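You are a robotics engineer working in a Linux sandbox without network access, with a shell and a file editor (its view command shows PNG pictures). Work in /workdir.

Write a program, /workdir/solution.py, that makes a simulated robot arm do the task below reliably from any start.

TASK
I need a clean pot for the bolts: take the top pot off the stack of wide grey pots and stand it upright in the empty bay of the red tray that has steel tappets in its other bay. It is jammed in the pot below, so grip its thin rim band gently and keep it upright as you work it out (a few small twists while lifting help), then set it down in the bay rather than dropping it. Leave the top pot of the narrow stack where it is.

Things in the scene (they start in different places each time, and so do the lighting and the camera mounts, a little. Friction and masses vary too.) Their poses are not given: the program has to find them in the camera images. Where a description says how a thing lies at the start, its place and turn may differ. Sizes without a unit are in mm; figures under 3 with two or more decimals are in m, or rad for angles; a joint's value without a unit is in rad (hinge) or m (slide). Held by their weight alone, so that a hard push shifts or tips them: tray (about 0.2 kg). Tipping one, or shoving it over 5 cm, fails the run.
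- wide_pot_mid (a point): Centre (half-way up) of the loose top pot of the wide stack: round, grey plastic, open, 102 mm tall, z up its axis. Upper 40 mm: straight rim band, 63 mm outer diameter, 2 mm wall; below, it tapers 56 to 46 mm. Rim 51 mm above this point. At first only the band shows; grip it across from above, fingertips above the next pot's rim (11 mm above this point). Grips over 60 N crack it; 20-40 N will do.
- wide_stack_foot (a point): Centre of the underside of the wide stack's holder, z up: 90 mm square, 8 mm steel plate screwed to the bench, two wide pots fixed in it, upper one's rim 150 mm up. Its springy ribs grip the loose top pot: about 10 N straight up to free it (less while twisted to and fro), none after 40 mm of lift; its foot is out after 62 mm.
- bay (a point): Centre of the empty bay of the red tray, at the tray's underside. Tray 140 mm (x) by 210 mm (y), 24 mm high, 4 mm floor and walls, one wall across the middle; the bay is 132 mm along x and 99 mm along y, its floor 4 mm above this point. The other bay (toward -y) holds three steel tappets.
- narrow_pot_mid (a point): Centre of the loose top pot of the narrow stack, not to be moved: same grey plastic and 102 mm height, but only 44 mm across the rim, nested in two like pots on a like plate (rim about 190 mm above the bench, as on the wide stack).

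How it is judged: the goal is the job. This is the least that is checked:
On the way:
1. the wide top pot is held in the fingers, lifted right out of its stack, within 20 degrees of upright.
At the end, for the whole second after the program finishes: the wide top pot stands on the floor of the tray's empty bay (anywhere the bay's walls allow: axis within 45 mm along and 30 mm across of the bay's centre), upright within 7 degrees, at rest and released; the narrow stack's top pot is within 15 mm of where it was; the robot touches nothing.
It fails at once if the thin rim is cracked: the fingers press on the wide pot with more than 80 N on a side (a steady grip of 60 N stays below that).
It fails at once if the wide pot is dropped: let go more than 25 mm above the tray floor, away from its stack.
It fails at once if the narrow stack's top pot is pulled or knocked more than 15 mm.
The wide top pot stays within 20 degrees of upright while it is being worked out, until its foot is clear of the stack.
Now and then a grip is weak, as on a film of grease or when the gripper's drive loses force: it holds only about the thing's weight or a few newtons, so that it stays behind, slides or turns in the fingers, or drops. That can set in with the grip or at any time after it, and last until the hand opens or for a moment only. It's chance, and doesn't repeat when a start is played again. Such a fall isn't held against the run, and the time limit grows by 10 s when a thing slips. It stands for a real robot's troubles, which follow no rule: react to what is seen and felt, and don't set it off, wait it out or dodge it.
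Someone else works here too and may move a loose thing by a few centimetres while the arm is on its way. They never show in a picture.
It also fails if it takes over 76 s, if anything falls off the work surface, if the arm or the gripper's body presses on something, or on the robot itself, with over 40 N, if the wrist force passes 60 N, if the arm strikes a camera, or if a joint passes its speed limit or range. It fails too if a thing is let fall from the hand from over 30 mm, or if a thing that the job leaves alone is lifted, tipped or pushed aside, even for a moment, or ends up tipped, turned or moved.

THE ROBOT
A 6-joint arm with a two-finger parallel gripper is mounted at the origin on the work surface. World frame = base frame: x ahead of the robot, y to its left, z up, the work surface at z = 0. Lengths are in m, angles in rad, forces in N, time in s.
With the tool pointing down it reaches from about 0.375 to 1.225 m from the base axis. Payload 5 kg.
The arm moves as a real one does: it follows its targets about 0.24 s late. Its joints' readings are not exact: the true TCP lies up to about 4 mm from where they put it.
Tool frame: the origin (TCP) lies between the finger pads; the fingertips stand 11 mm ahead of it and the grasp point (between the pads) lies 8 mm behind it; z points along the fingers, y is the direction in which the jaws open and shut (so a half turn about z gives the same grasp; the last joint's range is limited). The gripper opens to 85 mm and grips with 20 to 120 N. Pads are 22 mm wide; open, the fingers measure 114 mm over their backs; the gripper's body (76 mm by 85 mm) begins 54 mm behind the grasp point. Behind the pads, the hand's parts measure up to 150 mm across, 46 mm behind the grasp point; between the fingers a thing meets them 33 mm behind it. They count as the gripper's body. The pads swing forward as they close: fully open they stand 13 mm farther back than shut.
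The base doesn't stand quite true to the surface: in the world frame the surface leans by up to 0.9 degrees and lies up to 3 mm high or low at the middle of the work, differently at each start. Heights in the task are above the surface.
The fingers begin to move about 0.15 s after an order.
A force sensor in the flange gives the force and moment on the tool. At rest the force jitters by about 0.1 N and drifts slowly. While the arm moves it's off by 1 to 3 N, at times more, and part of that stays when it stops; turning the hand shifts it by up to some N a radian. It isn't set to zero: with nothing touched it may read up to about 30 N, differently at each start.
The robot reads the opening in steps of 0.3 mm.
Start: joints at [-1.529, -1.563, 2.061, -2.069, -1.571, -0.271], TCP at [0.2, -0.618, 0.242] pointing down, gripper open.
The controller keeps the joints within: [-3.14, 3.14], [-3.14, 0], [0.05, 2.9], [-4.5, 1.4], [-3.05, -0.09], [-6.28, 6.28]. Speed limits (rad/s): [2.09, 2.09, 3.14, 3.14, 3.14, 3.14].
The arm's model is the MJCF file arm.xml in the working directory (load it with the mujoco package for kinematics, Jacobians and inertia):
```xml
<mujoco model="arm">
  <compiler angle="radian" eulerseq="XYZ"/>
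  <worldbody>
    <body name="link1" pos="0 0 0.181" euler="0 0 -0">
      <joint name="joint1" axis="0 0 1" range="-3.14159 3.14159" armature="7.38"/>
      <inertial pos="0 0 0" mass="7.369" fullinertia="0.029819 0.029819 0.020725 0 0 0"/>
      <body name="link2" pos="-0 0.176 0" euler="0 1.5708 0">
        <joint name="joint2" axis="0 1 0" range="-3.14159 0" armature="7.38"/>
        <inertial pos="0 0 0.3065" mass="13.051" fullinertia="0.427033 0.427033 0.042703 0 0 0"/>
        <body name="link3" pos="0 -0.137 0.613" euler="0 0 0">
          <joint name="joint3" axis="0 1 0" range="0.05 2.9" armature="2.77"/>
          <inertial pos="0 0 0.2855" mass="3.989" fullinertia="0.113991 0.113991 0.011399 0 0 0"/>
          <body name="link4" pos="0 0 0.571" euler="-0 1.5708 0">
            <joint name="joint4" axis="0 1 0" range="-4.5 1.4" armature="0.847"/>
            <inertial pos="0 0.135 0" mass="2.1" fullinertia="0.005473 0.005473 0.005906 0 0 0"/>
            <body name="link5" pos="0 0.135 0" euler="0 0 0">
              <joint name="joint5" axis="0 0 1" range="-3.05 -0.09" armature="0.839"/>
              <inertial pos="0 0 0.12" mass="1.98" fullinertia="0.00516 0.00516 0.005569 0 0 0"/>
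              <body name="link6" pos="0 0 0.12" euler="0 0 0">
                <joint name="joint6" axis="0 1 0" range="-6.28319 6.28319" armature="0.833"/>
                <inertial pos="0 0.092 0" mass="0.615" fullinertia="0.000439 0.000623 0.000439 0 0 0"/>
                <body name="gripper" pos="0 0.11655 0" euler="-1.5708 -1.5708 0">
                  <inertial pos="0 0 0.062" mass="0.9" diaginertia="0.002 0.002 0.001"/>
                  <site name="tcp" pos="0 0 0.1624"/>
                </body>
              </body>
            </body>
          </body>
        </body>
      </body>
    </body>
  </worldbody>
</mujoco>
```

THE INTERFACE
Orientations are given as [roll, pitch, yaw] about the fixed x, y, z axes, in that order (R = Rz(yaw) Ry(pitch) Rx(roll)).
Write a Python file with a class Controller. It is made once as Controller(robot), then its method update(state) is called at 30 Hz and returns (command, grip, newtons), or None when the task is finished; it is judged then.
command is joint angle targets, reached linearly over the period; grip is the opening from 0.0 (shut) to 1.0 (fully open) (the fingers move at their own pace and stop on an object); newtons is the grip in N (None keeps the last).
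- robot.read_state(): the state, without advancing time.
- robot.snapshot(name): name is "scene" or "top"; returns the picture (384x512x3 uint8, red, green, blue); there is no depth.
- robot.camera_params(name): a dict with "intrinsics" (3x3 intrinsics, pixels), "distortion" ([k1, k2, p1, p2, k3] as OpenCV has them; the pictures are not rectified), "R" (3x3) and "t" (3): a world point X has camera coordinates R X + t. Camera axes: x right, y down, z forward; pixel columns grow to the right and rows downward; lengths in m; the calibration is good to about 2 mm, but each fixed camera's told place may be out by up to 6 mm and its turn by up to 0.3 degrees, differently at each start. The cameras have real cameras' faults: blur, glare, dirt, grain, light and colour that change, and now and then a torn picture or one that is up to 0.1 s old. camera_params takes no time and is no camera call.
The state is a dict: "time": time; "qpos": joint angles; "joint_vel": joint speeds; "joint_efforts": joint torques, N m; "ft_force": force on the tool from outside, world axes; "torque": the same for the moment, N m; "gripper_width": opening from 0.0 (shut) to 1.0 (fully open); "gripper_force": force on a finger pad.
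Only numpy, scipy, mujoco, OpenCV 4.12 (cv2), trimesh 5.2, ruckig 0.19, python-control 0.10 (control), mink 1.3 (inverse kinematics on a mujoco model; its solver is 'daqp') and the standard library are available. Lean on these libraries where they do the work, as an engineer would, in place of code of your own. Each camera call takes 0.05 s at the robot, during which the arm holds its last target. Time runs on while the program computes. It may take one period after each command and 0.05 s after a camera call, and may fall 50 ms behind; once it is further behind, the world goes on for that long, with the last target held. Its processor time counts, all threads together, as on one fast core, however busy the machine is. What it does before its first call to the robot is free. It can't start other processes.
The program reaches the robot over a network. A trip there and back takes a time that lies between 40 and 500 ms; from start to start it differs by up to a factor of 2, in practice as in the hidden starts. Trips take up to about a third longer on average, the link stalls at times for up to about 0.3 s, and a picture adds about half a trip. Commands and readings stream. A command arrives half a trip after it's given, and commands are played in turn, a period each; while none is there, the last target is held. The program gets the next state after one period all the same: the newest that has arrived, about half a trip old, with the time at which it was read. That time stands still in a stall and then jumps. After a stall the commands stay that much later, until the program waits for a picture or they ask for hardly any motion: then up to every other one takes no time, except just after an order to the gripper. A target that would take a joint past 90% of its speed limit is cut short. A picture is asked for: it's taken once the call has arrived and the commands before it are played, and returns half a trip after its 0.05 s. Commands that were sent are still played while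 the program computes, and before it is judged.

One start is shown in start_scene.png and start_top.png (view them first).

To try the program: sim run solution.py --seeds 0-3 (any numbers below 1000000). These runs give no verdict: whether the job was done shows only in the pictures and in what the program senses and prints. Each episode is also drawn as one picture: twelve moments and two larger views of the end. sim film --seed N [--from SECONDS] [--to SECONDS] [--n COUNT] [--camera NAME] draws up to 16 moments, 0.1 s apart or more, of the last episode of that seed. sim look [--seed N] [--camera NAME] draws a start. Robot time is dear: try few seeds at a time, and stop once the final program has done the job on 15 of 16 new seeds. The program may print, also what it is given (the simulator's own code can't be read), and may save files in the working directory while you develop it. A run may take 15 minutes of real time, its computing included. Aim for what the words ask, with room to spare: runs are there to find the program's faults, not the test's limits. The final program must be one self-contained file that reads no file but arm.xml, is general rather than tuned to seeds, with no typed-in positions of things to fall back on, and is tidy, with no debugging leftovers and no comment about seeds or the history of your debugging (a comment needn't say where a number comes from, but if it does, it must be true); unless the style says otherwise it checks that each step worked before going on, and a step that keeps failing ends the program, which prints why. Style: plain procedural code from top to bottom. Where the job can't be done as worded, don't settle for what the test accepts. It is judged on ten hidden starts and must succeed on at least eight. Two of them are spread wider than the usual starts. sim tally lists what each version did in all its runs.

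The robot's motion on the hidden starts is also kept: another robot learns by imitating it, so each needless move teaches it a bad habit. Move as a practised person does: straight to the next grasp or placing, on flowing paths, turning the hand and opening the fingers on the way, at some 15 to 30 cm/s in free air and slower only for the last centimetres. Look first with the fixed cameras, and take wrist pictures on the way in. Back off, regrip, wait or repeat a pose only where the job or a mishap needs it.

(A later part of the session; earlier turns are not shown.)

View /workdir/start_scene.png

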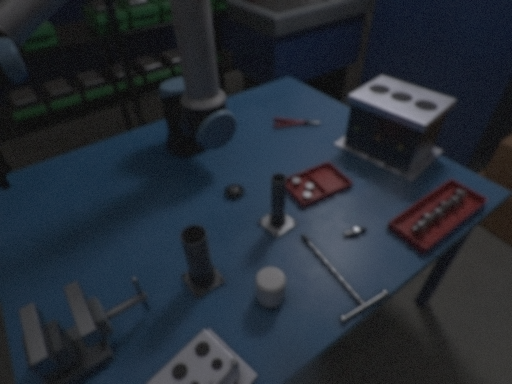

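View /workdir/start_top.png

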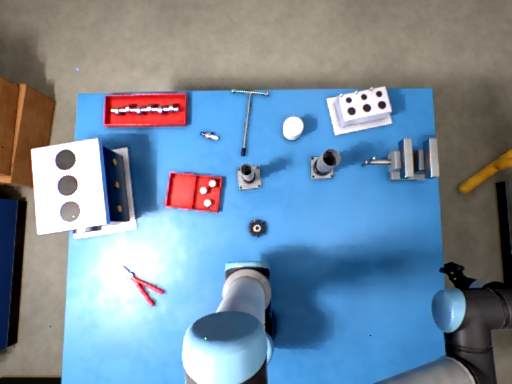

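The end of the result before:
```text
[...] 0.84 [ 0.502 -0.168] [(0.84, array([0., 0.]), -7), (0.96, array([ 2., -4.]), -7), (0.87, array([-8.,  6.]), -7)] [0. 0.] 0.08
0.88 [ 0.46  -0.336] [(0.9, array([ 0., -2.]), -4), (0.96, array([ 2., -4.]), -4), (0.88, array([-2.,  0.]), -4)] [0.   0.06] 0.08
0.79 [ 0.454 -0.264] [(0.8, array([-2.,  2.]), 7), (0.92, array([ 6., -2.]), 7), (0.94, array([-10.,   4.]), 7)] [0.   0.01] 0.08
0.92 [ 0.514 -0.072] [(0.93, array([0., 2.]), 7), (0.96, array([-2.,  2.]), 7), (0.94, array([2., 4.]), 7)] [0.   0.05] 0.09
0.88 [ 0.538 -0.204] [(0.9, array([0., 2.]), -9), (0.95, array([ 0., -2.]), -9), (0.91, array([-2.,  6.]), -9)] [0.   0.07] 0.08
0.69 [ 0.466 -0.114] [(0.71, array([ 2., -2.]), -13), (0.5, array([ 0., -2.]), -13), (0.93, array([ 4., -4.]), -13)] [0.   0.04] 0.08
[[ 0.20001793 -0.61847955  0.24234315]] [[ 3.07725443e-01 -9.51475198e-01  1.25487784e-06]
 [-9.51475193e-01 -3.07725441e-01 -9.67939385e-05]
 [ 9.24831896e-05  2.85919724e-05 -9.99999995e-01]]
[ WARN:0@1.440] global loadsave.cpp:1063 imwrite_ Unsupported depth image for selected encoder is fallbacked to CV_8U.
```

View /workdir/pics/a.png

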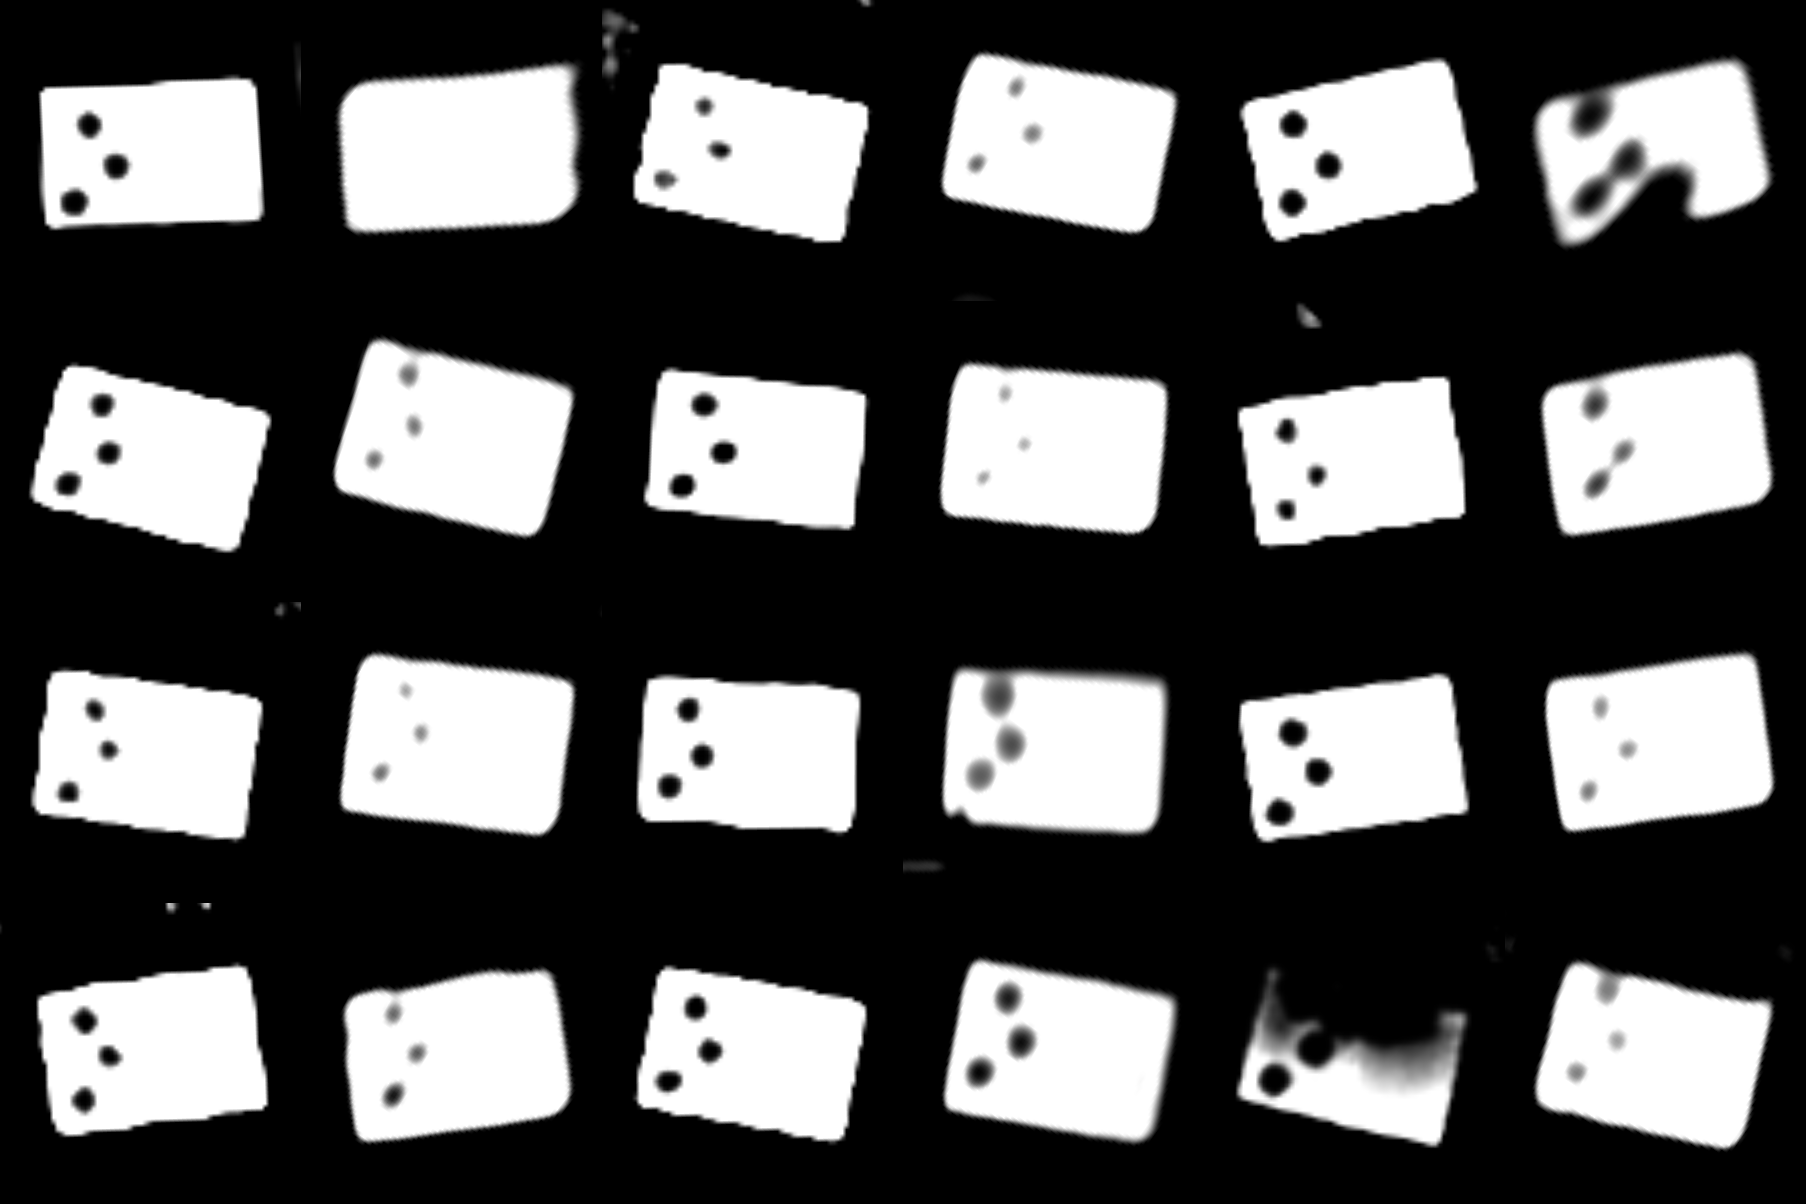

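```bash
cd /workdir; cat > solution.py <<'E'
"""Take the top pot off the wide stack and stand it in the red tray's empty bay."""
from types import SimpleNamespace

import cv2
import mujoco
import numpy as np
from scipy.ndimage import maximum_filter
from scipy.spatial.transform import Rotation

cv2.setNumThreads(1)

DT = 1 / 30
UP = np.array([0.0, 0.0, 1.0])
CAMERAS = ("top", "scene")

# The things, in m.
STACK_TOP = 0.190
POT_HEIGHT = 0.102
WIDE_RADIUS, NARROW_RADIUS = 0.0315, 0.022
TRAY_HALF = np.array([0.070, 0.105])
TRAY_HEIGHT, TRAY_FLOOR = 0.024, 0.004
BAY_OFFSET = 0.0515
BENCH_MIDDLE, BENCH_HALF = (0.62, 0.0), (0.36, 0.62)  # the area that is searched

# The hand and its motion.
FULL_OPENING = 0.085
GRIP_DEPTH = 0.018  # TCP below the rim
MIN_REACH = 0.42
FREE_SPEED = 0.27

MODEL = mujoco.MjModel.from_xml_path("arm.xml")
DATA = mujoco.MjData(MODEL)


class Failure(Exception):
    """A step that could not be done."""


# ---------------------------------------------------------------- pictures

def make_view(pictures, params):
    """Rectify the mean of some pictures and split it into layers that depend little on the light."""
    K, R, t = (np.array(params[key]) for key in ("intrinsics", "R", "t"))
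    rgb = cv2.undistort(np.mean(pictures, 0).astype(np.float32), K, np.array(params["distortion"]))
    r, g, b = cv2.split(cv2.GaussianBlur(rgb, (0, 0), 0.7))
    dark = 0.2 * np.median(b)
    red = np.maximum(r - np.maximum(g, b), 0) / (r + dark)
    red_level = np.percentile(red, 99.5) + 0.01
    return {"P": K @ np.c_[R, t], "eye": -R.T @ t,
            "shade": np.log(0.5 * (b + g) + dark), "blue": np.log((b + dark) / (r + dark)),
            "red": np.minimum(red / (0.7 * red_level), 1).astype(np.float32)}


def look(bot, count=1):
    """Return the top and the scene view."""
    return [make_view([bot.robot.snapshot(name) for _ in range(count)], bot.robot.camera_params(name))
            for name in CAMERAS]


def sample(view, layer, points):
    """Read a layer where a 2-D array of world points appears in the picture."""
    h = points @ view["P"][:, :3].T + view["P"][:, 3]
    pixels = (h[..., :2] / h[..., 2:]).astype(np.float32)
    return cv2.remap(view[layer], pixels, None, cv2.INTER_LINEAR, borderMode=cv2.BORDER_REPLICATE)


def grid(centre, half, step, z):
    xs, ys = (c + np.arange(-h, h + step / 2, step) for c, h in zip(centre, np.broadcast_to(half, 2)))
    x, y = np.meshgrid(xs, ys, indexing="ij")
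    return np.stack([x, y, np.full_like(x, z)], -1)


def unit(vector):
    return vector / np.linalg.norm(vector, axis=-1, keepdims=True)


def heading(angle):
    return np.array([np.cos(angle), np.sin(angle), 0.0])


def turn_2d(angle):
    return np.array([[np.cos(angle), -np.sin(angle)], [np.sin(angle), np.cos(angle)]])


def mouth_score(view, plane, radius):
    """For each point of a level grid: how well a dark round mouth fits there (up to 1)."""
    step = plane[1, 0, 0] - plane[0, 0, 0]
    slopes = np.array(np.gradient(sample(view, "shade", plane), step))
    slopes /= np.sqrt((slopes ** 2).sum(0) + 15.0 ** 2)
    n = int(radius / step) + 3
    offsets = np.mgrid[-n:n + 1, -n:n + 1] * step
    distance = np.hypot(*offsets) + 1e-9
    ring = np.exp(-0.5 * ((distance - radius + 0.003) / 0.0012) ** 2)
    return sum(cv2.filter2D(s, -1, o / distance * ring / ring.sum()) for s, o in zip(slopes, offsets))


def outline_score(view, rims, radius, length):
    """For each rim centre: how well the outline of an upright grey tube below it fits (up to 1)."""
    away = unit((rims - view["eye"]) * [1, 1, 0])
    side = np.cross(UP, away)
    depth, arc = np.linspace(0.005, length, 10), np.linspace(-1.2, 1.2, 8)
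    angle = np.r_[np.full(10, np.pi / 2), np.full(10, -np.pi / 2), arc][:, None]
    normals = np.cos(angle) * away[:, None] + np.sin(angle) * side[:, None]
    axis = rims[:, None] - np.r_[depth, depth, np.zeros(8)][:, None] * UP
    outer, inner = axis + (radius + 0.002) * normals, axis + (radius - 0.004) * normals
    steps = [np.maximum(sample(view, key, outer) - sample(view, key, inner), 0) for key in ("shade", "blue")]
    return np.tanh(np.hypot(*steps) / 0.25).mean(1)


def triangulate(views, points, height):
    """The point nearest to both cameras' sight lines and to the height it is known to have."""
    weights, anchors = [1.5 * np.outer(UP, UP)], [height * UP]
    for view, point, trust_in_elevation in zip(views, points, (1.0, 0.4)):
        ray = unit(point - view["eye"])
        side = unit(np.cross(UP, ray))
        over = np.cross(ray, side)
        weights.append(np.outer(side, side) + trust_in_elevation * np.outer(over, over))
        anchors.append(point)
    return np.linalg.solve(sum(weights), sum(w @ a for w, a in zip(weights, anchors)))


def find_rim(views, radius, height, centre, half, length, apart_from=()):
    """Find an upright pot's rim centre: a mouth from above that has an outline from the side."""
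    top, scene = views
    plane = grid(centre, half, 0.002, height)
    mouths = mouth_score(top, plane, radius)
    for other in apart_from:
        mouths[np.linalg.norm(plane[..., :2] - other[:2], axis=-1) < 0.085] = -1
    peaks = np.argwhere(mouths == maximum_filter(mouths, 15))
    best_score = -np.inf
    for i, j in peaks[np.argsort(-mouths[tuple(peaks.T)])[:20]]:
        near = grid(plane[i, j, :2], 0.024, 0.003, height).reshape(-1, 3)
        outlines = outline_score(scene, near, radius, length)
        score = (mouths[i, j] - 0.3) / 0.7 * outlines.max()
        if score > best_score:
            best_score, above, aside = score, plane[i, j], near[outlines.argmax()]
    plane = grid(above[:2], 0.04, 0.001, height)
    above = plane[35:46, 35:46].reshape(-1, 3)[mouth_score(top, plane, radius)[35:46, 35:46].argmax()]
    near = grid(aside[:2], 0.005, 0.001, height).reshape(-1, 3)
    aside = near[outline_score(scene, near, radius, length).argmax()]
    print("rim", above.round(4), aside.round(4), best_score)
    return best_score, triangulate(views, (above, aside), height)


def fit_tray(views, centre, half, step, yaws):
    """Best fit of the tray's red rectangle: score (up to 1), centre and yaw."""
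    n = int(0.16 / step)
    plane = grid(centre, np.add(half, n * step), step, TRAY_HEIGHT / 2)
    red = np.mean([sample(view, "red", plane) for view in views], 0)
    offsets = np.moveaxis(np.mgrid[-n:n + 1, -n:n + 1] * step, 0, -1)
    fits = []
    for yaw in yaws:
        outside = (np.abs(offsets @ turn_2d(yaw)) - TRAY_HALF).max(-1) - 0.002
        template = -np.tanh(outside / 0.004) * (np.abs(outside) < 0.025)
        template /= template[template > 0].sum()
        scores = cv2.matchTemplate(red, template.astype(np.float32), cv2.TM_CCORR)
        i, j = np.unravel_index(scores.argmax(), scores.shape)
        fits.append((scores[i, j], plane[i + n, j + n, :2], yaw))
    return max(fits, key=lambda fit: fit[0])


def tappet_signs(views, centre, yaw):
    """How strongly small spots that are not red show in the tray's +y and -y bays."""
    plane = grid((0, 0), TRAY_HALF + 0.01, 0.002, 0.018)
    inside = (np.abs(plane[..., :2]) < TRAY_HALF - 0.012).all(-1)
    bays = [inside & (plane[..., 1] > 0.01), inside & (plane[..., 1] < -0.01)]
    plane[..., :2] = plane[..., :2] @ turn_2d(yaw).T + centre
    disc = cv2.getStructuringElement(cv2.MORPH_ELLIPSE, (23, 23))
    spots = [cv2.morphologyEx(sample(view, "red", plane), cv2.MORPH_BLACKHAT, disc) for view in views]
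    return [(spots[0] + 0.5 * spots[1])[bay].mean() for bay in bays]


def find_tray(views):
    """Find the tray, with the yaw that puts the empty bay toward its +y."""
    _, centre, yaw = fit_tray(views, BENCH_MIDDLE, BENCH_HALF, 0.006, np.radians(np.arange(-90, 90, 7.5)))
    score, centre, yaw = fit_tray(views, centre, 0.02, 0.002, yaw + np.radians(np.arange(-8, 9, 2)))
    plus, minus = tappet_signs(views, centre, yaw)
    print("tray", score, centre, yaw, plus, minus)
    return score, centre, yaw + np.pi * (plus > minus)


# ---------------------------------------------------------------- motion
# A pose is [x, y, z, jaw]: the TCP, and the heading of the line along which the jaws close.

def forward(joints):
    DATA.qpos[:] = joints
    mujoco.mj_kinematics(MODEL, DATA)
    mujoco.mj_comPos(MODEL, DATA)
    return DATA.site_xpos[0].copy(), DATA.site_xmat[0].reshape(3, 3).copy()


def inverse(pose, joints):
    across = heading(pose[3])
    goal = np.column_stack([np.cross(across, -UP), across, -UP])
    jacobian = np.zeros((6, 6))
    for _ in range(4):
        position, rotation = forward(joints)
        mujoco.mj_jacSite(MODEL, DATA, jacobian[:3], jacobian[3:], 0)
        error = np.r_[pose[:3] - position, Rotation.from_matrix(goal @ rotation.T).as_rotvec()]
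        joints = joints + np.linalg.solve(jacobian.T @ jacobian + 1e-6 * np.eye(6), jacobian.T @ error)
    return joints


def tcp(bot):
    return forward(bot.state["qpos"])[0]


def opening(bot):
    return bot.state["gripper_width"] * FULL_OPENING


def send(bot, pose):
    """Command a pose for one period."""
    bot.pose = np.array(pose, float)
    bot.joints = inverse(bot.pose, bot.joints)
    yield bot.joints, bot.grip, bot.newtons


def hold(bot, seconds):
    for _ in range(round(seconds / DT)):
        yield from send(bot, bot.pose)


def plan(start, legs, blend=0.5):
    """Poses, one a period, along straight (pose, speed) legs whose corners and ends are rounded off."""
    times, poses = [0.0], [np.array(start)]
    for pose, speed in legs:
        change = np.subtract(pose, poses[-1])
        times.append(times[-1] + max(np.linalg.norm(change[:3]) / speed, abs(change[3]) / 1.2, 1e-6))
        poses.append(np.array(pose))
    n = round(blend / DT)
    clock = np.arange(-n * DT, times[-1] + (n + 1) * DT, DT)
    window = np.hanning(n + 2)[1:-1]
    return np.column_stack([np.convolve(np.interp(clock, times, column), window / window.sum(), "valid")
                            for column in np.transpose(poses)])[2:]


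def move(bot, legs, blend=0.5):
    for pose in plan(bot.pose, legs, blend):
        yield from send(bot, pose)


def settle(bot):
    for _ in range(60):
        if np.linalg.norm(tcp(bot) - bot.pose[:3]) < 0.001 and np.abs(bot.state["joint_vel"]).max() < 0.01:
            break
        yield from send(bot, bot.pose)


def nearest_jaw(angle, present):
    return present + (angle - present + np.pi / 2) % np.pi - np.pi / 2


def job(bot):
    views = look(bot, 2)
    _, wide = find_rim(views, WIDE_RADIUS, STACK_TOP, BENCH_MIDDLE, BENCH_HALF, 0.115)
    _, narrow = find_rim(views, NARROW_RADIUS, STACK_TOP, BENCH_MIDDLE, BENCH_HALF, 0.115, [wide])
    _, centre, yaw = find_tray(views)
    sight = wide - views[1]["eye"]
    jaw = nearest_jaw(np.arctan2(sight[1], sight[0]) + np.pi / 2, bot.pose[3] + 0.3)
    print(wide, jaw)
    x, y, z = wide
    yield from move(bot, [([x, y, 0.27, jaw], FREE_SPEED), ([x, y, z + 0.025, jaw], 0.15)])
    look(bot)
    yield from move(bot, [([x, y, z - GRIP_DEPTH, jaw], 0.03)])
    yield from settle(bot)
    yield from hold(bot, 0.3)
    zero = bot.state["ft_force"]
    for g in np.linspace(1, 0.6, 60):
        bot.grip = g
        yield from hold(bot, DT)
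    bot.grip = 0.0
    yield from hold(bot, 1.0)
    for k in range(4):
        f = (bot.state["ft_force"] - zero) @ heading(jaw)
        yield from move(bot, [(bot.pose + np.r_[heading(jaw) * np.clip(f * 1e-4, -0.002, 0.002), 0], 0.02)], 0.2)
        yield from hold(bot, 0.8)
    look(bot)
    bot.newtons = 30
    base = bot.pose.copy()
    for t in np.arange(0, 2.0, DT):
        yield from send(bot, base + [0, 0, 0.0225 * t, 0.08 * np.sin(2 * np.pi * 1.5 * t) * np.sin(np.pi * t / 2) ** 0.5])
    bay = centre + turn_2d(yaw) @ [0, BAY_OFFSET]
    jaw = nearest_jaw(0, jaw)
    yield from move(bot, [(np.r_[base[:2], 0.32, base[3]], 0.15), (np.r_[bay, 0.32, jaw], FREE_SPEED), (np.r_[bay, 0.16, jaw], 0.2)])
    views = look(bot)
    print(fit_tray(views, centre, 0.08, 0.004, yaw + np.radians(np.arange(-21, 22, 3))))
    yield from move(bot, [(np.r_[bay, 0.11, jaw], 0.1)])
    yield from settle(bot)
    zero = bot.state["ft_force"]
    while bot.pose[2] > 0.07 and (bot.state["ft_force"] - zero)[2] < 3:
        yield from send(bot, bot.pose - [0, 0, 0.008 * DT, 0])
    yield from hold(bot, 1.0)
    bot.grip = 1.0
    yield from hold(bot, 0.8)
    yield from move(bot, [(bot.pose + [0, 0, 0.08, 0], 0.15)])
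    look(bot)


class Controller:
    def __init__(self, robot):
        self.bot = SimpleNamespace(robot=robot, grip=1.0, newtons=20.0)
        self.steps = None

    def update(self, state):
        bot = self.bot
        bot.state = state
        if self.steps is None:
            bot.joints = np.array(state["qpos"])
            position, rotation = forward(bot.joints)
            bot.pose = np.r_[position, np.arctan2(rotation[1, 1], rotation[0, 1])]
            self.steps = job(bot)
        return next(self.steps, None)
E
cat > dev/tail.py <<'E'

# ---- logging wrapper (development only)
import pickle as _pk, os as _os, time as _tm
_C=Controller
class _R:
    def __init__(s,r,log): s.r=r; s.log=log
    def snapshot(s,n):
        im=s.r.snapshot(n); st=s.r.read_state(); s.log['pics'].append((n,st['time'],im,st['qpos'],len(s.log['rows']))); s.log[n+'_p']=s.r.camera_params(n); return im
    def __getattr__(s,k): return getattr(s.r,k)
class Controller:
    def __init__(s,r):
        s.log={'pics':[],'rows':[]}; s.c=_C(_R(r,s.log)); s.name='/workdir/logs/%d_%d.pkl'%(_tm.time()%1e6,_os.getpid()); print(s.name)
    def update(s,st):
        out=None
        try:
            out=s.c.update(st)
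            s.log['rows'].append((dict(st),np.array(s.c.bot.pose),s.c.bot.grip,s.c.bot.newtons))
        finally:
            if out is None or len(s.log['rows'])%45==0: _pk.dump(s.log,open(s.name,'wb'))
        return out
E
cat > dev/plot.py <<'E'
import sys,pickle,numpy as np,cv2
sys.path.insert(0,'.')
import solution as S
def load(f):
    L=pickle.load(open(f,'rb'));R=L['rows']
    g=lambda k:np.array([r[0][k] for r in R])
    o=dict(t=g('time'),F=g('ft_force'),T=g('torque'),w=g('gripper_width')*85,gf=g('gripper_force'),cmd=np.array([r[1] for r in R]),grip=np.array([r[2] for r in R]))
    fk=[S.forward(q) for q in g('qpos')]; o['p']=np.array([k[0] for k in fk]); Rm=np.array([k[1] for k in fk])
    o['F']=o['F']-o['F'][0];o['T']=o['T']-o['T'][0]
    o['Ft']=np.einsum('nij,ni->nj',Rm,o['F']);o['Tt']=np.einsum('nij,ni->nj',Rm,o['T']);o['L']=L;o['R']=Rm
    return o
if __name__=='__main__':
    o=load(sys.argv[1]);a,b,st=float(sys.argv[2]),float(sys.argv[3]),int(sys.argv[4])
    np.set_printoptions(suppress=True,linewidth=200,formatter={'float':lambda x:'%7.1f'%x})
    for i in range(0,len(o['t']),st):
        if a<=o['t'][i]<=b: print('%5.2f'%o['t'][i],o['cmd'][i,:3]*1e3,(o['p'][i]-o['cmd'][i,:3])*1e3,'F',o['Ft'][i],'T',o['Tt'][i]*1e2,'g%.2f w%.1f gf%.1f'%(o['grip'][i],o['w'][i],o['gf'][i]))
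E
mkdir -p logs; cat solution.py dev/tail.py > dev/run.py; sim run dev/run.py --seeds 0-2
```

```text
seed 0: stopped at 30.50 s: the force at the wrist passed 60 N (30.5 s, 0.18 s of it while the program computed)
  peaks (forces smoothed over 0.04 s; joint_speed as a share of its limit): {'wrist_N': 60.69, 'joint_speed': 0.39}
  printed:
    /workdir/logs/217451_4711.pkl
    rim [0.456 0.32  0.19 ] [0.441 0.325 0.19 ] 0.64781255
    rim [0.572 0.    0.19 ] [0.561 0.001 0.19 ] 0.59247214
    tray 0.74691606 [ 0.43  -0.336] -0.22689280275926282 1.04794135e-05 0.23197679
    [0.45226211 0.31753108 0.19175049] -2.4383898806186517
    (np.float32(0.54768807), array([ 0.422, -0.336]), np.float64(-0.2792526803190927))
seed 1: ran (33.02 s, 0.17 s of it while the program computed)
  peaks (forces smoothed over 0.04 s; joint_speed as a share of its limit): {'wrist_N': 35.34, 'joint_speed': 0.29}
  printed:
    /workdir/logs/217451_4712.pkl
    rim [ 0.576 -0.236  0.19 ] [ 0.595 -0.254  0.19 ] 0.5314882
    rim [0.58  0.045 0.19 ] [0.598 0.023 0.19 ] 0.4828378
    tray 0.66381496 [0.858 0.378] 0.0 0.24977596 0.16508962
    [ 0.57830311 -0.24202398  0.18687852] -1.9974919627486374
    (np.float32(0.3836079), array([0.858, 0.37 ]), np.float64(3.141592653589793))
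seed 2: stopped at 29.32 s: the force at the wrist passed 60 N (29.32 s, 0.17 s of it while the program computed)
  peaks (forces smoothed over 0.04 s; joint_speed as a share of its limit): {'wrist_N': 60.04, 'joint_speed': 0.31}
  printed:
    /workdir/logs/217451_4713.pkl
    rim [0.626 0.33  0.19 ] [0.624 0.327 0.19 ] 0.35493603
    rim [ 0.437 -0.253  0.19 ] [ 0.445 -0.253  0.19 ] 0.66091317
    tray 0.8466098 [ 0.542 -0.088] -0.19198621771937624 2.8326142e-05 0.1848491
    [0.62464398 0.32876001 0.19022056] -2.5661767346250373
    (np.float32(0.55617434), array([ 0.538, -0.088]), np.float64(-0.19198621771937624))
seed 0 drawn, picture: /workdir/pics/film_15_0.png
seed 1 drawn, picture: /workdir/pics/film_15_1.png
seed 2 drawn, picture: /workdir/pics/film_15_2.png
3 run
```

```bash
cd /workdir; python dev/plot.py logs/217451_4712.pkl 7 22 4; echo;  python dev/plot.py logs/217451_4712.pkl 25 32 4
```

```bash
cd /workdir; python dev/plot.py logs/217451_4711.pkl 10 21 4; echo; python dev/plot.py logs/217451_4711.pkl 27 32 3; echo;  python dev/plot.py logs/217451_4713.pkl 11 18 4; echo; python dev/plot.py logs/217451_4713.pkl 27 32 3
```

View /workdir/pics/film_15_0.png

```text
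 7.12 [  578.3  -242.0   168.9] [   -0.0     0.0     3.1] F [   -0.0    -3.2    -0.9] T [   -2.2    -1.4     5.1] g1.00 w85.1 gf0.0
 7.25 [  578.3  -242.0   168.9] [   -0.0     0.0     1.2] F [   -0.1    -2.8    -0.2] T [   -2.3    -1.3     5.5] g1.00 w85.1 gf0.0
 7.39 [  578.3  -242.0   168.9] [   -0.0     0.0     0.3] F [    0.1    -2.6    -0.4] T [   -2.1    -1.2     5.0] g1.00 w85.1 gf0.0
 7.52 [  578.3  -242.0   168.9] [   -0.0     0.0     0.1] F [   -0.2    -2.8    -0.7] T [   -3.4    -1.4     5.1] g1.00 w85.1 gf0.0
 7.65 [  578.3  -242.0   168.9] [   -0.0     0.0     0.0] F [    0.2    -2.9    -0.5] T [   -2.2    -1.5     4.5] g1.00 w85.1 gf0.0
 7.78 [  578.3  -242.0   168.9] [   -0.0     0.0     0.0] F [    0.1    -2.7    -0.3] T [   -2.8    -2.1     5.3] g0.98 w85.1 gf0.0
 7.92 [  578.3  -242.0   168.9] [   -0.0    -0.0     0.0] F [   -0.1    -2.9    -0.5] T [   -2.4    -1.5     5.4] g0.95 w85.1 gf0.0
 8.06 [  578.3  -242.0   168.9] [   -0.0     0.0     0.0] F [   -0.3    -3.0    -0.9] T [   -2.6    -2.0     5.0] g0.93 w85.1 gf0.0
 8.19 [  578.3  -242.0   168.9] [    0.0     0.0     0.0] F [   -0.2    -3.1    -0.5] T [   -2.6    -1.1     4.6] g0.90 w83.4 gf0.0
 8.32 [  578.3  -242.0   168.9] [    0.0     0.0    -0.0] F [    0.1    -3.1    -0.7] T [   -2.1    -1.4     4.5] g0.87 w81.1 gf0.0
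 8.46 [  578.3  -242.0   168.9] [   -0.0    -0.0    -0.0] F [   -0.0    -2.8    -0.8] T [   -2.6    -1.3     5.3] g0.84 w78.6 gf0.0
 8.58 [  578.3  -242.0   168.9] [    0.0    -0.0    -0.0] F [   -0.0    -2.9    -0.5] T [   -3.3    -0.9     5.1] g0.82 w76.6 gf0.0
 8.72 [  578.3  -242.0   168.9] [   -0.0    -0.0     0.0] F [    0.2    -3.2    -0.5] T [   -2.7    -1.3     4.5] g0.79 w74.1 gf0.0
 8.85 [  578.3  -242.0   168.9] [   -0.0     0.0    -0.0] F [    0.1    -3.2    -0.4] T [   -2.9    -1.1     5.7] g0.76 w71.8 gf0.0
 8.99 [  578.3  -242.0   168.9] [   -0.0     0.0    -0.0] F [   -0.0    -3.2    -0.5] T [   -2.4    -1.4     4.9] g0.74 w69.5 gf0.0
 9.10 [  578.3  -242.0   168.9] [   -0.0     0.0     0.0] F [   -0.2    -3.0    -0.6] T [   -2.6    -0.8     5.0] g0.71 w67.6 gf0.0
 9.25 [  578.3  -242.0   168.9] [    0.0     0.0     0.0] F [    0.1    -3.9    -1.2] T [   16.7    -2.1     4.4] g0.68 w65.0 gf0.3
 9.39 [  578.3  -242.0   168.9] [    0.4     0.4     0.4] F [   -3.9   -13.6   -10.6] T [  312.5   -95.0   -17.6] g0.65 w62.8 gf5.2
 9.52 [  578.3  -242.0   168.9] [    0.5     0.2     0.6] F [   -3.4   -10.9   -11.3] T [  241.4   -87.1    -2.7] g0.63 w62.2 gf19.2
 9.66 [  578.3  -242.0   168.9] [    0.5     0.2     0.6] F [   -3.6   -10.3   -11.3] T [  238.4   -84.1    -1.6] g0.60 w62.2 gf19.2
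 9.78 [  578.3  -242.0   168.9] [    0.5     0.2     0.6] F [   -3.4   -10.8   -11.2] T [  238.3   -85.0    -1.7] g0.00 w62.2 gf19.2
 9.92 [  578.3  -242.0   168.9] [    0.5     0.2     0.6] F [   -3.2   -10.4   -11.0] T [  238.9   -83.9    -1.5] g0.00 w62.2 gf19.2
10.05 [  578.3  -242.0   168.9] [    0.2     0.2     0.1] F [    0.5    -6.5    -0.9] T [   86.2     4.7     0.3] g0.00 w62.5 gf4.6
10.18 [  578.3  -242.0   168.9] [    0.1     0.2    -0.0] F [    0.4    -6.3    -0.8] T [   82.9     1.2     0.0] g0.00 w62.5 gf3.6
10.32 [  578.3  -242.0   168.9] [    0.1     0.2    -0.0] F [    0.5    -6.2    -0.8] T [   84.0     0.5     0.7] g0.00 w62.5 gf3.6
10.46 [  578.3  -242.0   168.9] [    0.1     0.2    -0.0] F [    0.3    -6.3    -0.6] T [   83.6     0.9     0.6] g0.00 w62.5 gf3.6
10.59 [  578.3  -242.0   168.9] [    0.1     0.1     0.1] F [   -0.8    -6.5    -3.4] T [   96.2   -29.9    -5.6] g0.00 w61.9 gf21.0
10.70 [  578.3  -241.9   168.9] [    0.1     0.0     0.2] F [   -0.4    -6.6    -3.7] T [   97.1   -26.7    -6.7] g0.00 w61.9 gf21.0
10.85 [  578.5  -241.7   168.9] [    0.0    -0.2     0.2] F [   -0.6    -6.6    -3.4] T [   97.9   -26.0    -6.4] g0.00 w61.9 gf21.0
10.99 [  578.5  -241.7   168.9] [    0.0    -0.2     0.2] F [   -0.0    -6.6    -3.2] T [   97.9   -26.0    -6.5] g0.00 w61.9 gf21.0
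11.10 [  578.5  -241.7   168.9] [    0.0    -0.2     0.2] F [   -0.3    -5.8    -3.6] T [   79.7   -26.1    -6.1] g0.00 w61.9 gf21.1
11.24 [  578.5  -241.7   168.9] [    0.1    -0.1     0.2] F [   -0.5    -4.1    -2.5] T [   21.9   -24.2    -4.6] g0.00 w61.9 gf21.2
11.39 [  578.5  -241.7   168.9] [    0.1    -0.1     0.2] F [    0.0    -3.3    -2.6] T [    0.0   -25.1    -4.5] g0.00 w61.9 gf21.2
11.52 [  578.5  -241.7   168.9] [    0.1    -0.1     0.2] F [   -0.2    -3.0    -3.0] T [   -4.8   -25.2    -4.6] g0.00 w61.9 gf21.2
11.64 [  578.5  -241.7   168.9] [    0.1    -0.1     0.2] F [   -0.0    -3.1    -2.6] T [   -5.6   -25.2    -4.7] g0.00 w61.9 gf21.2
11.78 [  578.5  -241.7   168.9] [    0.1    -0.1     0.2] F [   -0.1    -2.8    -2.4] T [   -5.6   -25.7    -3.9] g0.00 w61.9 gf21.2
11.92 [  578.5  -241.7   168.9] [    0.1    -0.1     0.2] F [   -0.7    -2.9    -2.6] T [   -6.1   -25.2    -4.1] g0.00 w61.9 gf21.2
12.05 [  578.5  -241.7   168.9] [    0.1    -0.1     0.2] F [   -0.4    -2.7    -2.7] T [   -6.8   -25.0    -4.2] g0.00 w61.9 gf21.2
12.18 [  578.5  -241.7   168.9] [    0.1    -0.1     0.2] F [   -0.5    -2.6    -2.6] T [   -8.1   -25.3    -4.2] g0.00 w61.9 gf21.2
12.32 [  578.5  -241.7   168.9] [    0.1    -0.1     0.2] F [   -0.3    -2.9    -2.7] T [  -10.0   -25.0    -4.1] g0.00 w61.9 gf21.2
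12.45 [  578.5  -241.7   168.9] [    0.1    -0.1     0.2] F [   -0.0    -2.7    -2.9] T [  -10.6   -25.3    -4.2] g0.00 w61.9 gf21.2
12.58 [  578.5  -241.7   168.9] [    0.1    -0.1     0.2] F [   -0.2    -2.9    -2.3] T [  -11.0   -24.6    -4.0] g0.00 w61.9 gf21.2
12.72 [  578.5  -241.7   168.9] [    0.1    -0.1     0.2] F [   -0.2    -2.8    -2.5] T [  -11.1   -24.9    -4.4] g0.00 w61.9 gf21.2
12.85 [  578.5  -241.7   168.9] [    0.1    -0.1     0.2] F [   -0.1    -3.2    -3.0] T [  -11.3   -24.8    -4.4] g0.00 w61.9 gf21.2
12.99 [  578.5  -241.7   168.9] [    0.1    -0.1     0.2] F [   -0.2    -3.0    -2.8] T [  -10.5   -25.1    -5.0] g0.00 w61.9 gf21.2
13.12 [  578.5  -241.7   168.9] [    0.1    -0.1     0.2] F [    0.0    -2.9    -2.7] T [  -10.4   -24.9    -4.3] g0.00 w61.9 gf21.2
13.25 [  578.5  -241.7   168.9] [    0.1    -0.1     0.2] F [   -0.2    -2.7    -2.8] T [  -10.3   -25.0    -3.9] g0.00 w61.9 gf21.2
13.38 [  578.5  -241.7   168.9] [    0.1    -0.1     0.2] F [   -0.4    -3.2    -2.8] T [   -9.8   -24.6    -4.0] g0.00 w61.9 gf21.2
13.53 [  578.5  -241.7   168.9] [    0.1    -0.1     0.2] F [   -0.2    -2.9    -2.5] T [  -10.4   -24.8    -3.9] g0.00 w61.9 gf21.2
13.66 [  578.5  -241.7   168.9] [    0.1    -0.1     0.2] F [   -0.4    -2.8    -2.7] T [  -10.7   -24.7    -4.1] g0.00 w61.9 gf21.2
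13.78 [  578.5  -241.7   168.9] [    0.1    -0.1     0.2] F [   -0.4    -3.1    -2.5] T [  -10.5   -25.2    -4.4] g0.00 w61.9 gf21.2
13.93 [  578.5  -241.6   168.9] [    0.1    -0.1     0.2] F [   -0.4    -3.0    -2.5] T [  -10.8   -24.9    -4.4] g0.00 w61.9 gf21.2
14.05 [  578.5  -241.6   168.9] [    0.1    -0.1     0.2] F [   -0.2    -3.1    -2.6] T [  -10.6   -25.0    -4.2] g0.00 w61.9 gf21.2
14.19 [  578.5  -241.6   168.9] [    0.1    -0.1     0.2] F [   -0.4    -2.7    -3.0] T [  -11.7   -24.5    -3.6] g0.00 w61.9 gf21.2
14.32 [  578.5  -241.6   168.9] [    0.1    -0.1     0.2] F [   -0.2    -2.8    -2.8] T [  -15.1   -25.1    -3.8] g0.00 w61.9 gf21.2
14.46 [  578.5  -241.6   168.9] [    0.1    -0.1     0.2] F [   -0.3    -2.6    -2.3] T [  -17.0   -25.2    -3.6] g0.00 w61.9 gf21.2
14.58 [  578.5  -241.6   168.9] [    0.1    -0.1     0.2] F [   -0.6    -2.4    -2.5] T [  -18.5   -25.4    -3.9] g0.00 w61.9 gf21.2
14.72 [  578.5  -241.6   168.9] [    0.1    -0.1     0.2] F [   -0.3    -2.3    -2.7] T [  -17.8   -25.0    -3.8] g0.00 w61.9 gf21.3
15.53 [  578.5  -241.6   169.6] [    0.1    -0.1    -0.6] F [   -0.3    -2.5    -2.4] T [  -18.7   -25.6    -4.5] g0.00 w61.9 gf21.3
15.69 [  578.5  -241.6   172.6] [    0.1    -0.1    -3.6] F [    0.0    -2.6    -2.6] T [  -18.6   -25.3    -4.0] g0.00 w61.9 gf21.3
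15.82 [  578.5  -241.6   175.6] [    0.1    -0.1    -6.5] F [   -1.5    -3.1    -4.1] T [  -14.8   -52.7    -4.4] g0.00 w61.6 gf31.7
15.97 [  578.5  -241.6   178.6] [   -0.1     0.0    -9.2] F [    0.6    -1.9     5.2] T [  -35.5     7.3    22.1] g0.00 w61.6 gf34.0
16.09 [  578.5  -241.6   181.6] [   -0.6     0.4   -11.1] F [    2.2    -1.2    14.2] T [  -40.0    52.9    14.3] g0.00 w61.6 gf36.3
16.23 [  578.5  -241.6   184.6] [   -0.7     0.5   -11.8] F [    2.2    -2.2    15.4] T [  -32.9    65.7   -10.7] g0.00 w61.6 gf37.0
16.36 [  578.5  -241.6   187.6] [   -0.7     0.6   -11.9] F [    2.3    -3.7    15.2] T [   20.1    60.5   -15.9] g0.00 w61.6 gf37.1
16.50 [  578.5  -241.6   190.6] [   -0.6     0.6   -11.8] F [    2.2    -4.2    14.3] T [   43.2    56.7     6.3] g0.00 w61.6 gf37.0
16.61 [  578.5  -241.6   193.6] [   -0.6     0.5   -12.3] F [    2.1    -3.3    12.1] T [    7.6    49.2    20.8] g0.00 w61.6 gf37.0
16.76 [  578.5  -241.6   196.6] [   -0.5     0.3   -11.8] F [    2.0    -1.6    10.7] T [  -59.4    41.2    13.5] g0.00 w61.6 gf37.2
16.89 [  578.5  -241.6   199.6] [   -0.4     0.2   -11.7] F [    1.9    -2.3     8.6] T [  -40.9    28.3    -2.2] g0.00 w61.6 gf37.6
17.02 [  578.5  -241.6   202.6] [   -0.3     0.3   -11.6] F [    1.2    -3.9     6.9] T [   29.8    28.9    -5.5] g0.00 w61.6 gf37.7
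17.17 [  578.5  -241.6   205.6] [   -0.2     0.3   -11.3] F [    1.0    -4.7     5.8] T [   53.9    24.9     3.8] g0.00 w61.6 gf37.7
17.29 [  578.5  -241.6   208.6] [   -0.2     0.2   -11.4] F [    1.3    -3.1     4.5] T [   11.7    16.5     8.7] g0.00 w61.6 gf37.9
17.43 [  578.5  -241.6   211.6] [   -0.1     0.1   -11.2] F [    0.7    -2.1     3.5] T [  -33.1    12.4     6.6] g0.00 w61.6 gf38.0
17.55 [  578.5  -241.6   213.3] [   -0.1     0.0    -9.9] F [    0.6    -3.0     2.4] T [  -21.9     9.2     4.9] g0.00 w61.6 gf38.1
17.70 [  578.5  -241.6   216.8] [   -0.0     0.0   -10.1] F [    0.5    -4.2     1.6] T [    8.1     6.2     4.5] g0.00 w61.6 gf38.2
17.82 [  578.5  -241.6   229.2] [   -0.0     0.0   -19.6] F [    0.2    -3.6     0.9] T [   -0.7     0.2     3.9] g0.00 w61.6 gf38.0
17.96 [  578.5  -241.6   248.1] [   -0.0     0.0   -36.1] F [    0.0    -3.3     1.6] T [   -2.0    -4.2     5.2] g0.00 w61.6 gf38.0
18.10 [  578.5  -241.6   268.1] [   -0.1     0.1   -53.0] F [    0.9    -3.3     1.4] T [   -2.4    -3.4     4.8] g0.00 w61.6 gf38.0
18.22 [  578.5  -241.6   288.1] [   -0.1     0.1   -66.1] F [    0.5    -3.0     0.9] T [   -2.2    -3.7     5.4] g0.00 w61.6 gf38.0
18.36 [  579.9  -238.8   306.4] [   -1.4    -2.8   -69.2] F [    0.3    -3.2     1.2] T [   -2.3    -3.2     4.2] g0.00 w61.6 gf38.0
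18.49 [  587.1  -224.1   317.3] [   -8.5   -17.6   -61.8] F [   -0.7    -3.2     0.4] T [   -2.0    -3.2     4.1] g0.00 w61.6 gf38.0
18.63 [  600.9  -196.1   319.9] [  -22.2   -45.6   -43.7] F [    0.5    -3.2     0.9] T [   -3.8    -3.5     4.2] g0.00 w61.6 gf38.0
18.77 [  616.7  -163.9   320.0] [  -37.0   -76.0   -25.0] F [   -0.4    -3.0     0.1] T [  -13.5    -4.2     5.1] g0.00 w61.6 gf38.0
18.88 [  632.6  -131.6   320.0] [  -49.1  -100.7   -12.1] F [    0.3    -1.2    -0.6] T [  -19.2    -3.8     5.4] g0.00 w61.6 gf38.0
19.02 [  648.5   -99.3   320.0] [  -54.6  -112.2    -3.8] F [   -0.3    -1.7    -0.1] T [  -13.2    -2.7     4.7] g0.00 w61.6 gf38.1
19.16 [  664.4   -67.0   320.0] [  -56.7  -116.7    -1.1] F [   -0.1    -0.4     1.0] T [   -6.2    -1.6     4.1] g0.00 w61.6 gf38.1
19.30 [  680.3   -34.7   320.0] [  -56.3  -116.1    -0.3] F [    0.1    -1.5     1.4] T [   -3.2    -2.4     5.1] g0.00 w61.6 gf38.1
19.43 [  696.2    -2.4   320.0] [  -57.4  -118.5    -0.1] F [    1.0    -2.3     0.0] T [   -2.8    -0.4     4.5] g0.00 w61.6 gf38.1
19.57 [  712.1    29.9   320.0] [  -56.5  -116.7     0.0] F [    0.1    -1.5     1.0] T [   -2.5    -2.3     3.3] g0.00 w61.6 gf38.1
19.69 [  728.0    62.2   320.0] [  -57.5  -118.7     0.1] F [   -0.2    -0.3    -0.1] T [   -2.4    -1.8     4.1] g0.00 w61.6 gf38.1
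19.83 [  743.9    94.5   320.0] [  -56.5  -116.8     0.1] F [    0.9    -1.9     0.5] T [   -1.2    -0.7     3.4] g0.00 w61.6 gf38.1
19.96 [  759.8   126.8   320.0] [  -57.5  -118.8     0.1] F [   -0.6    -1.2     0.2] T [   -1.4    -1.0     2.1] g0.00 w61.6 gf38.1
20.09 [  775.7   159.1   320.0] [  -57.6  -118.8     0.1] F [   -0.8    -0.9     1.4] T [   -1.4    -1.3     1.5] g0.00 w61.6 gf38.1
20.23 [  791.5   191.4   320.0] [  -57.5  -118.8     0.2] F [   -1.3    -1.7    -0.4] T [   -1.6    -0.3     2.3] g0.00 w61.6 gf38.1
20.36 [  807.4   223.7   320.0] [  -57.5  -118.8     0.2] F [   -0.5     0.1     0.3] T [   -0.9    -0.3     1.6] g0.00 w61.6 gf38.1
20.50 [  823.3   256.0   320.0] [  -56.5  -116.8     0.2] F [   -0.2    -0.7     0.8] T [   -0.6     0.8     1.1] g0.00 w61.6 gf38.1
20.62 [  839.0   288.0   319.7] [  -58.3  -120.5     0.5] F [    0.8     1.4     1.5] T [   -0.4     0.4     0.3] g0.00 w61.6 gf38.1
20.77 [  851.7   313.7   314.3] [  -53.1  -109.8     6.0] F [    0.4     0.3     0.8] T [    0.7     0.6    -0.4] g0.00 w61.6 gf38.1
20.90 [  857.3   325.0   297.0] [  -42.8   -88.9    23.3] F [    2.4     1.8     1.3] T [    0.4     0.5    -0.6] g0.00 w61.6 gf38.1
21.02 [  858.0   326.5   271.5] [  -28.7   -60.3    48.6] F [   -0.1     0.3     0.3] T [    3.2    -1.9    -0.7] g0.00 w61.6 gf38.1
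21.15 [  858.0   326.5   244.8] [  -15.5   -33.1    72.6] F [   -0.4     0.1     1.0] T [    7.9   -11.2    -1.8] g0.00 w61.6 gf38.1
21.30 [  858.0   326.5   218.2] [   -5.2   -11.5    86.9] F [   -0.4     0.1    -0.8] T [    7.8   -12.0    -2.0] g0.00 w61.6 gf38.1
21.43 [  858.0   326.5   191.8] [   -1.5    -3.8    94.3] F [    0.2     0.5    -0.4] T [    4.3    -6.1    -2.2] g0.00 w61.6 gf38.1
21.56 [  858.0   326.5   170.6] [   -0.2    -1.0    90.8] F [    1.0     1.2    -0.0] T [    2.4    -0.4    -3.1] g0.00 w61.6 gf38.1
21.68 [  858.0   326.5   161.2] [    0.2    -0.3    75.8] F [    0.3    -0.0    -0.7] T [    1.8     0.5    -2.8] g0.00 w61.6 gf38.1
21.82 [  858.0   326.5   160.0] [    0.3    -0.0    50.7] F [    0.0     0.6    -0.7] T [    1.2     1.0    -2.6] g0.00 w61.6 gf38.1

25.07 [  858.0   326.5   101.5] [   -0.0    -0.0     3.8] F [    0.4     0.4    -0.1] T [    1.8     1.2    -2.4] g0.00 w61.6 gf38.1
25.22 [  858.0   326.5   100.4] [   -0.0    -0.0     3.7] F [   -0.1     0.7    -0.0] T [    0.9     2.1    -2.4] g0.00 w61.6 gf38.1
25.33 [  858.0   326.5    99.3] [   -0.0    -0.0     3.9] F [    0.2     0.5    -0.1] T [    1.5     1.0    -2.0] g0.00 w61.6 gf38.1
25.47 [  858.0   326.5    98.3] [   -0.0    -0.0     3.9] F [    0.4     1.1     0.0] T [    1.4     1.6    -2.6] g0.00 w61.6 gf38.1
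25.61 [  858.0   326.5    97.2] [   -0.0    -0.0     3.8] F [    0.1     0.7    -0.1] T [    1.4     0.8    -2.9] g0.00 w61.6 gf38.1
25.73 [  858.0   326.5    96.1] [   -0.0    -0.0     4.0] F [    0.2     0.4     0.0] T [    1.4     1.1    -3.3] g0.00 w61.6 gf38.1
25.88 [  858.0   326.5    95.1] [   -0.0    -0.0     3.8] F [   -0.3     0.4     0.0] T [    1.2     1.2    -2.4] g0.00 w61.6 gf38.1
26.01 [  858.0   326.5    94.0] [   -0.0    -0.0     3.8] F [    0.1     0.6     0.2] T [    1.7     1.7    -2.8] g0.00 w61.6 gf38.1
26.14 [  858.0   326.5    92.9] [   -0.0    -0.0     3.8] F [    0.9     0.8     0.6] T [    1.1     0.6    -1.8] g0.00 w61.6 gf38.1
26.27 [  858.0   326.5    91.9] [   -0.0    -0.0     3.8] F [    0.4     0.3     0.1] T [    1.2     1.0    -1.8] g0.00 w61.6 gf38.1
26.42 [  858.0   326.5    90.8] [   -0.0    -0.0     3.8] F [    0.6     1.1     0.4] T [    1.6     1.4    -2.6] g0.00 w61.6 gf38.1
26.53 [  858.0   326.5    89.7] [   -0.0    -0.0     3.9] F [    0.9     1.3     0.5] T [    1.4     1.1    -2.6] g0.00 w61.6 gf38.1
26.67 [  858.0   326.5    88.7] [   -0.0    -0.0     3.9] F [    0.6     0.8    -0.2] T [    1.1     1.6    -2.7] g0.00 w61.6 gf38.1
26.81 [  858.0   326.5    87.6] [   -0.0    -0.0     3.8] F [    0.8     0.6    -0.2] T [    1.7     2.1    -2.2] g0.00 w61.6 gf38.1
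26.94 [  858.0   326.5    86.5] [   -0.0    -0.0     3.8] F [    0.3     1.1     0.4] T [    1.2     0.7    -2.2] g0.00 w61.6 gf38.1
27.07 [  858.0   326.5    85.5] [   -0.0    -0.0     3.8] F [    0.0     0.7     0.2] T [    1.5     1.5    -3.0] g0.00 w61.6 gf38.1
27.22 [  858.0   326.5    84.4] [   -0.0    -0.0     3.8] F [    0.8     0.6     0.2] T [    1.2     1.5    -3.1] g0.00 w61.6 gf38.1
27.33 [  858.0   326.5    83.3] [   -0.0    -0.0     3.9] F [    0.6     0.8     0.3] T [    1.3     1.8    -2.8] g0.00 w61.6 gf38.1
27.48 [  858.0   326.5    82.3] [   -0.0    -0.0     3.8] F [    0.5     0.8     0.3] T [    0.6     0.8    -2.0] g0.00 w61.6 gf38.1
27.61 [  858.0   326.5    81.2] [   -0.0    -0.0     3.8] F [    0.3     0.6     0.0] T [    0.6     1.2    -2.9] g0.00 w61.6 gf38.1
27.74 [  858.0   326.5    80.1] [   -0.0    -0.0     3.8] F [    0.5     1.1    -0.5] T [    0.7     1.7    -1.9] g0.00 w61.6 gf38.1
27.88 [  858.0   326.5    79.1] [   -0.0    -0.0     3.8] F [    0.2     1.1     0.5] T [    1.5     1.6    -2.2] g0.00 w61.6 gf38.1
27.99 [  858.0   326.5    78.0] [   -0.0    -0.0     4.0] F [   -0.1     0.6     0.1] T [    2.0     1.5    -2.7] g0.00 w61.6 gf38.1
28.14 [  858.0   326.5    77.7] [    0.2     0.1     3.5] F [   -0.2     2.8    -9.0] T [  -97.3   -11.9     3.2] g0.00 w61.6 gf39.0
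28.27 [  858.0   326.5    77.7] [    0.6     0.3     3.2] F [   -0.2     5.3   -18.1] T [ -202.5    -4.3     5.6] g0.00 w61.6 gf39.9
28.41 [  858.0   326.5    77.7] [    1.0     0.4     3.0] F [   -0.2     7.7   -27.4] T [ -315.0     9.8     6.9] g0.00 w61.6 gf40.9
28.55 [  858.0   326.5    77.7] [    1.2     0.5     3.0] F [    0.3    10.0   -31.9] T [ -384.5    21.0     7.9] g0.00 w61.6 gf41.3
28.68 [  858.0   326.5    77.7] [    1.3     0.5     2.9] F [    0.1    10.6   -33.5] T [ -418.6    24.9     8.2] g0.00 w61.6 gf41.5
28.81 [  858.0   326.5    77.7] [    1.3     0.5     2.9] F [    0.6    10.8   -33.9] T [ -428.3    25.9     7.8] g0.00 w61.6 gf41.5
28.95 [  858.0   326.5    77.7] [    1.3     0.5     2.9] F [   -0.0    10.9   -34.0] T [ -431.8    26.4     8.3] g0.00 w61.6 gf41.5
29.07 [  858.0   326.5    77.7] [    1.3     0.5     2.9] F [    0.3    11.2   -34.3] T [ -431.5    26.2     7.9] g1.00 w61.6 gf41.5
29.22 [  858.0   326.5    77.7] [    1.3     0.5     2.9] F [    0.2    11.0   -34.2] T [ -431.8    26.6     8.4] g1.00 w61.6 gf41.5
29.33 [  858.0   326.5    77.7] [    1.3     0.5     2.9] F [    0.4    10.8   -33.8] T [ -431.7    26.6     8.5] g1.00 w61.6 gf41.5
29.48 [  858.0   326.5    77.7] [    1.2     0.4     2.5] F [    0.5     0.9    -0.4] T [    2.8     5.9    -2.2] g1.00 w65.0 gf0.0
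29.62 [  858.0   326.5    77.7] [   -0.0     0.0     0.1] F [    0.5     0.7    -0.2] T [    1.7     1.8    -2.6] g1.00 w82.8 gf0.0
29.75 [  858.0   326.5    77.7] [    0.0    -0.0     0.0] F [    0.4     0.4    -0.6] T [    1.3     2.5    -2.5] g1.00 w85.1 gf0.0
29.88 [  858.0   326.5    77.8] [   -0.0     0.0    -0.0] F [    0.5     0.7    -0.1] T [    1.9     2.2    -2.6] g1.00 w85.1 gf0.0
30.02 [  858.0   326.5    79.9] [    0.0    -0.0    -2.1] F [    0.4     0.9     0.1] T [    1.6     1.5    -2.6] g1.00 w85.1 gf0.0
30.15 [  858.0   326.5    89.9] [    0.0     0.0   -12.1] F [    0.4     0.8    -0.7] T [    1.4     2.4    -2.9] g1.00 w85.1 gf0.0
30.27 [  858.0   326.5   107.8] [   -0.0    -0.0   -30.0] F [    0.6     0.7    -0.4] T [    2.0     1.8    -2.8] g1.00 w85.1 gf0.0
30.41 [  858.0   326.5   127.7] [   -0.1    -0.0   -48.8] F [   -0.0     0.3     0.3] T [    2.0     1.4    -3.0] g1.00 w85.1 gf0.0
30.54 [  858.0   326.5   145.6] [   -0.2    -0.0   -60.9] F [    0.8     0.8     1.2] T [    1.5     1.0    -2.9] g1.00 w85.1 gf0.0
30.68 [  858.0   326.5   155.6] [   -0.1    -0.0   -57.9] F [    0.2     0.6     0.6] T [    1.4     0.3    -2.4] g1.00 w85.1 gf0.0
30.82 [  858.0   326.5   157.7] [    0.1     0.0   -41.1] F [    1.4     1.0     0.3] T [    1.8     0.9    -3.0] g1.00 w85.1 gf0.0
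```

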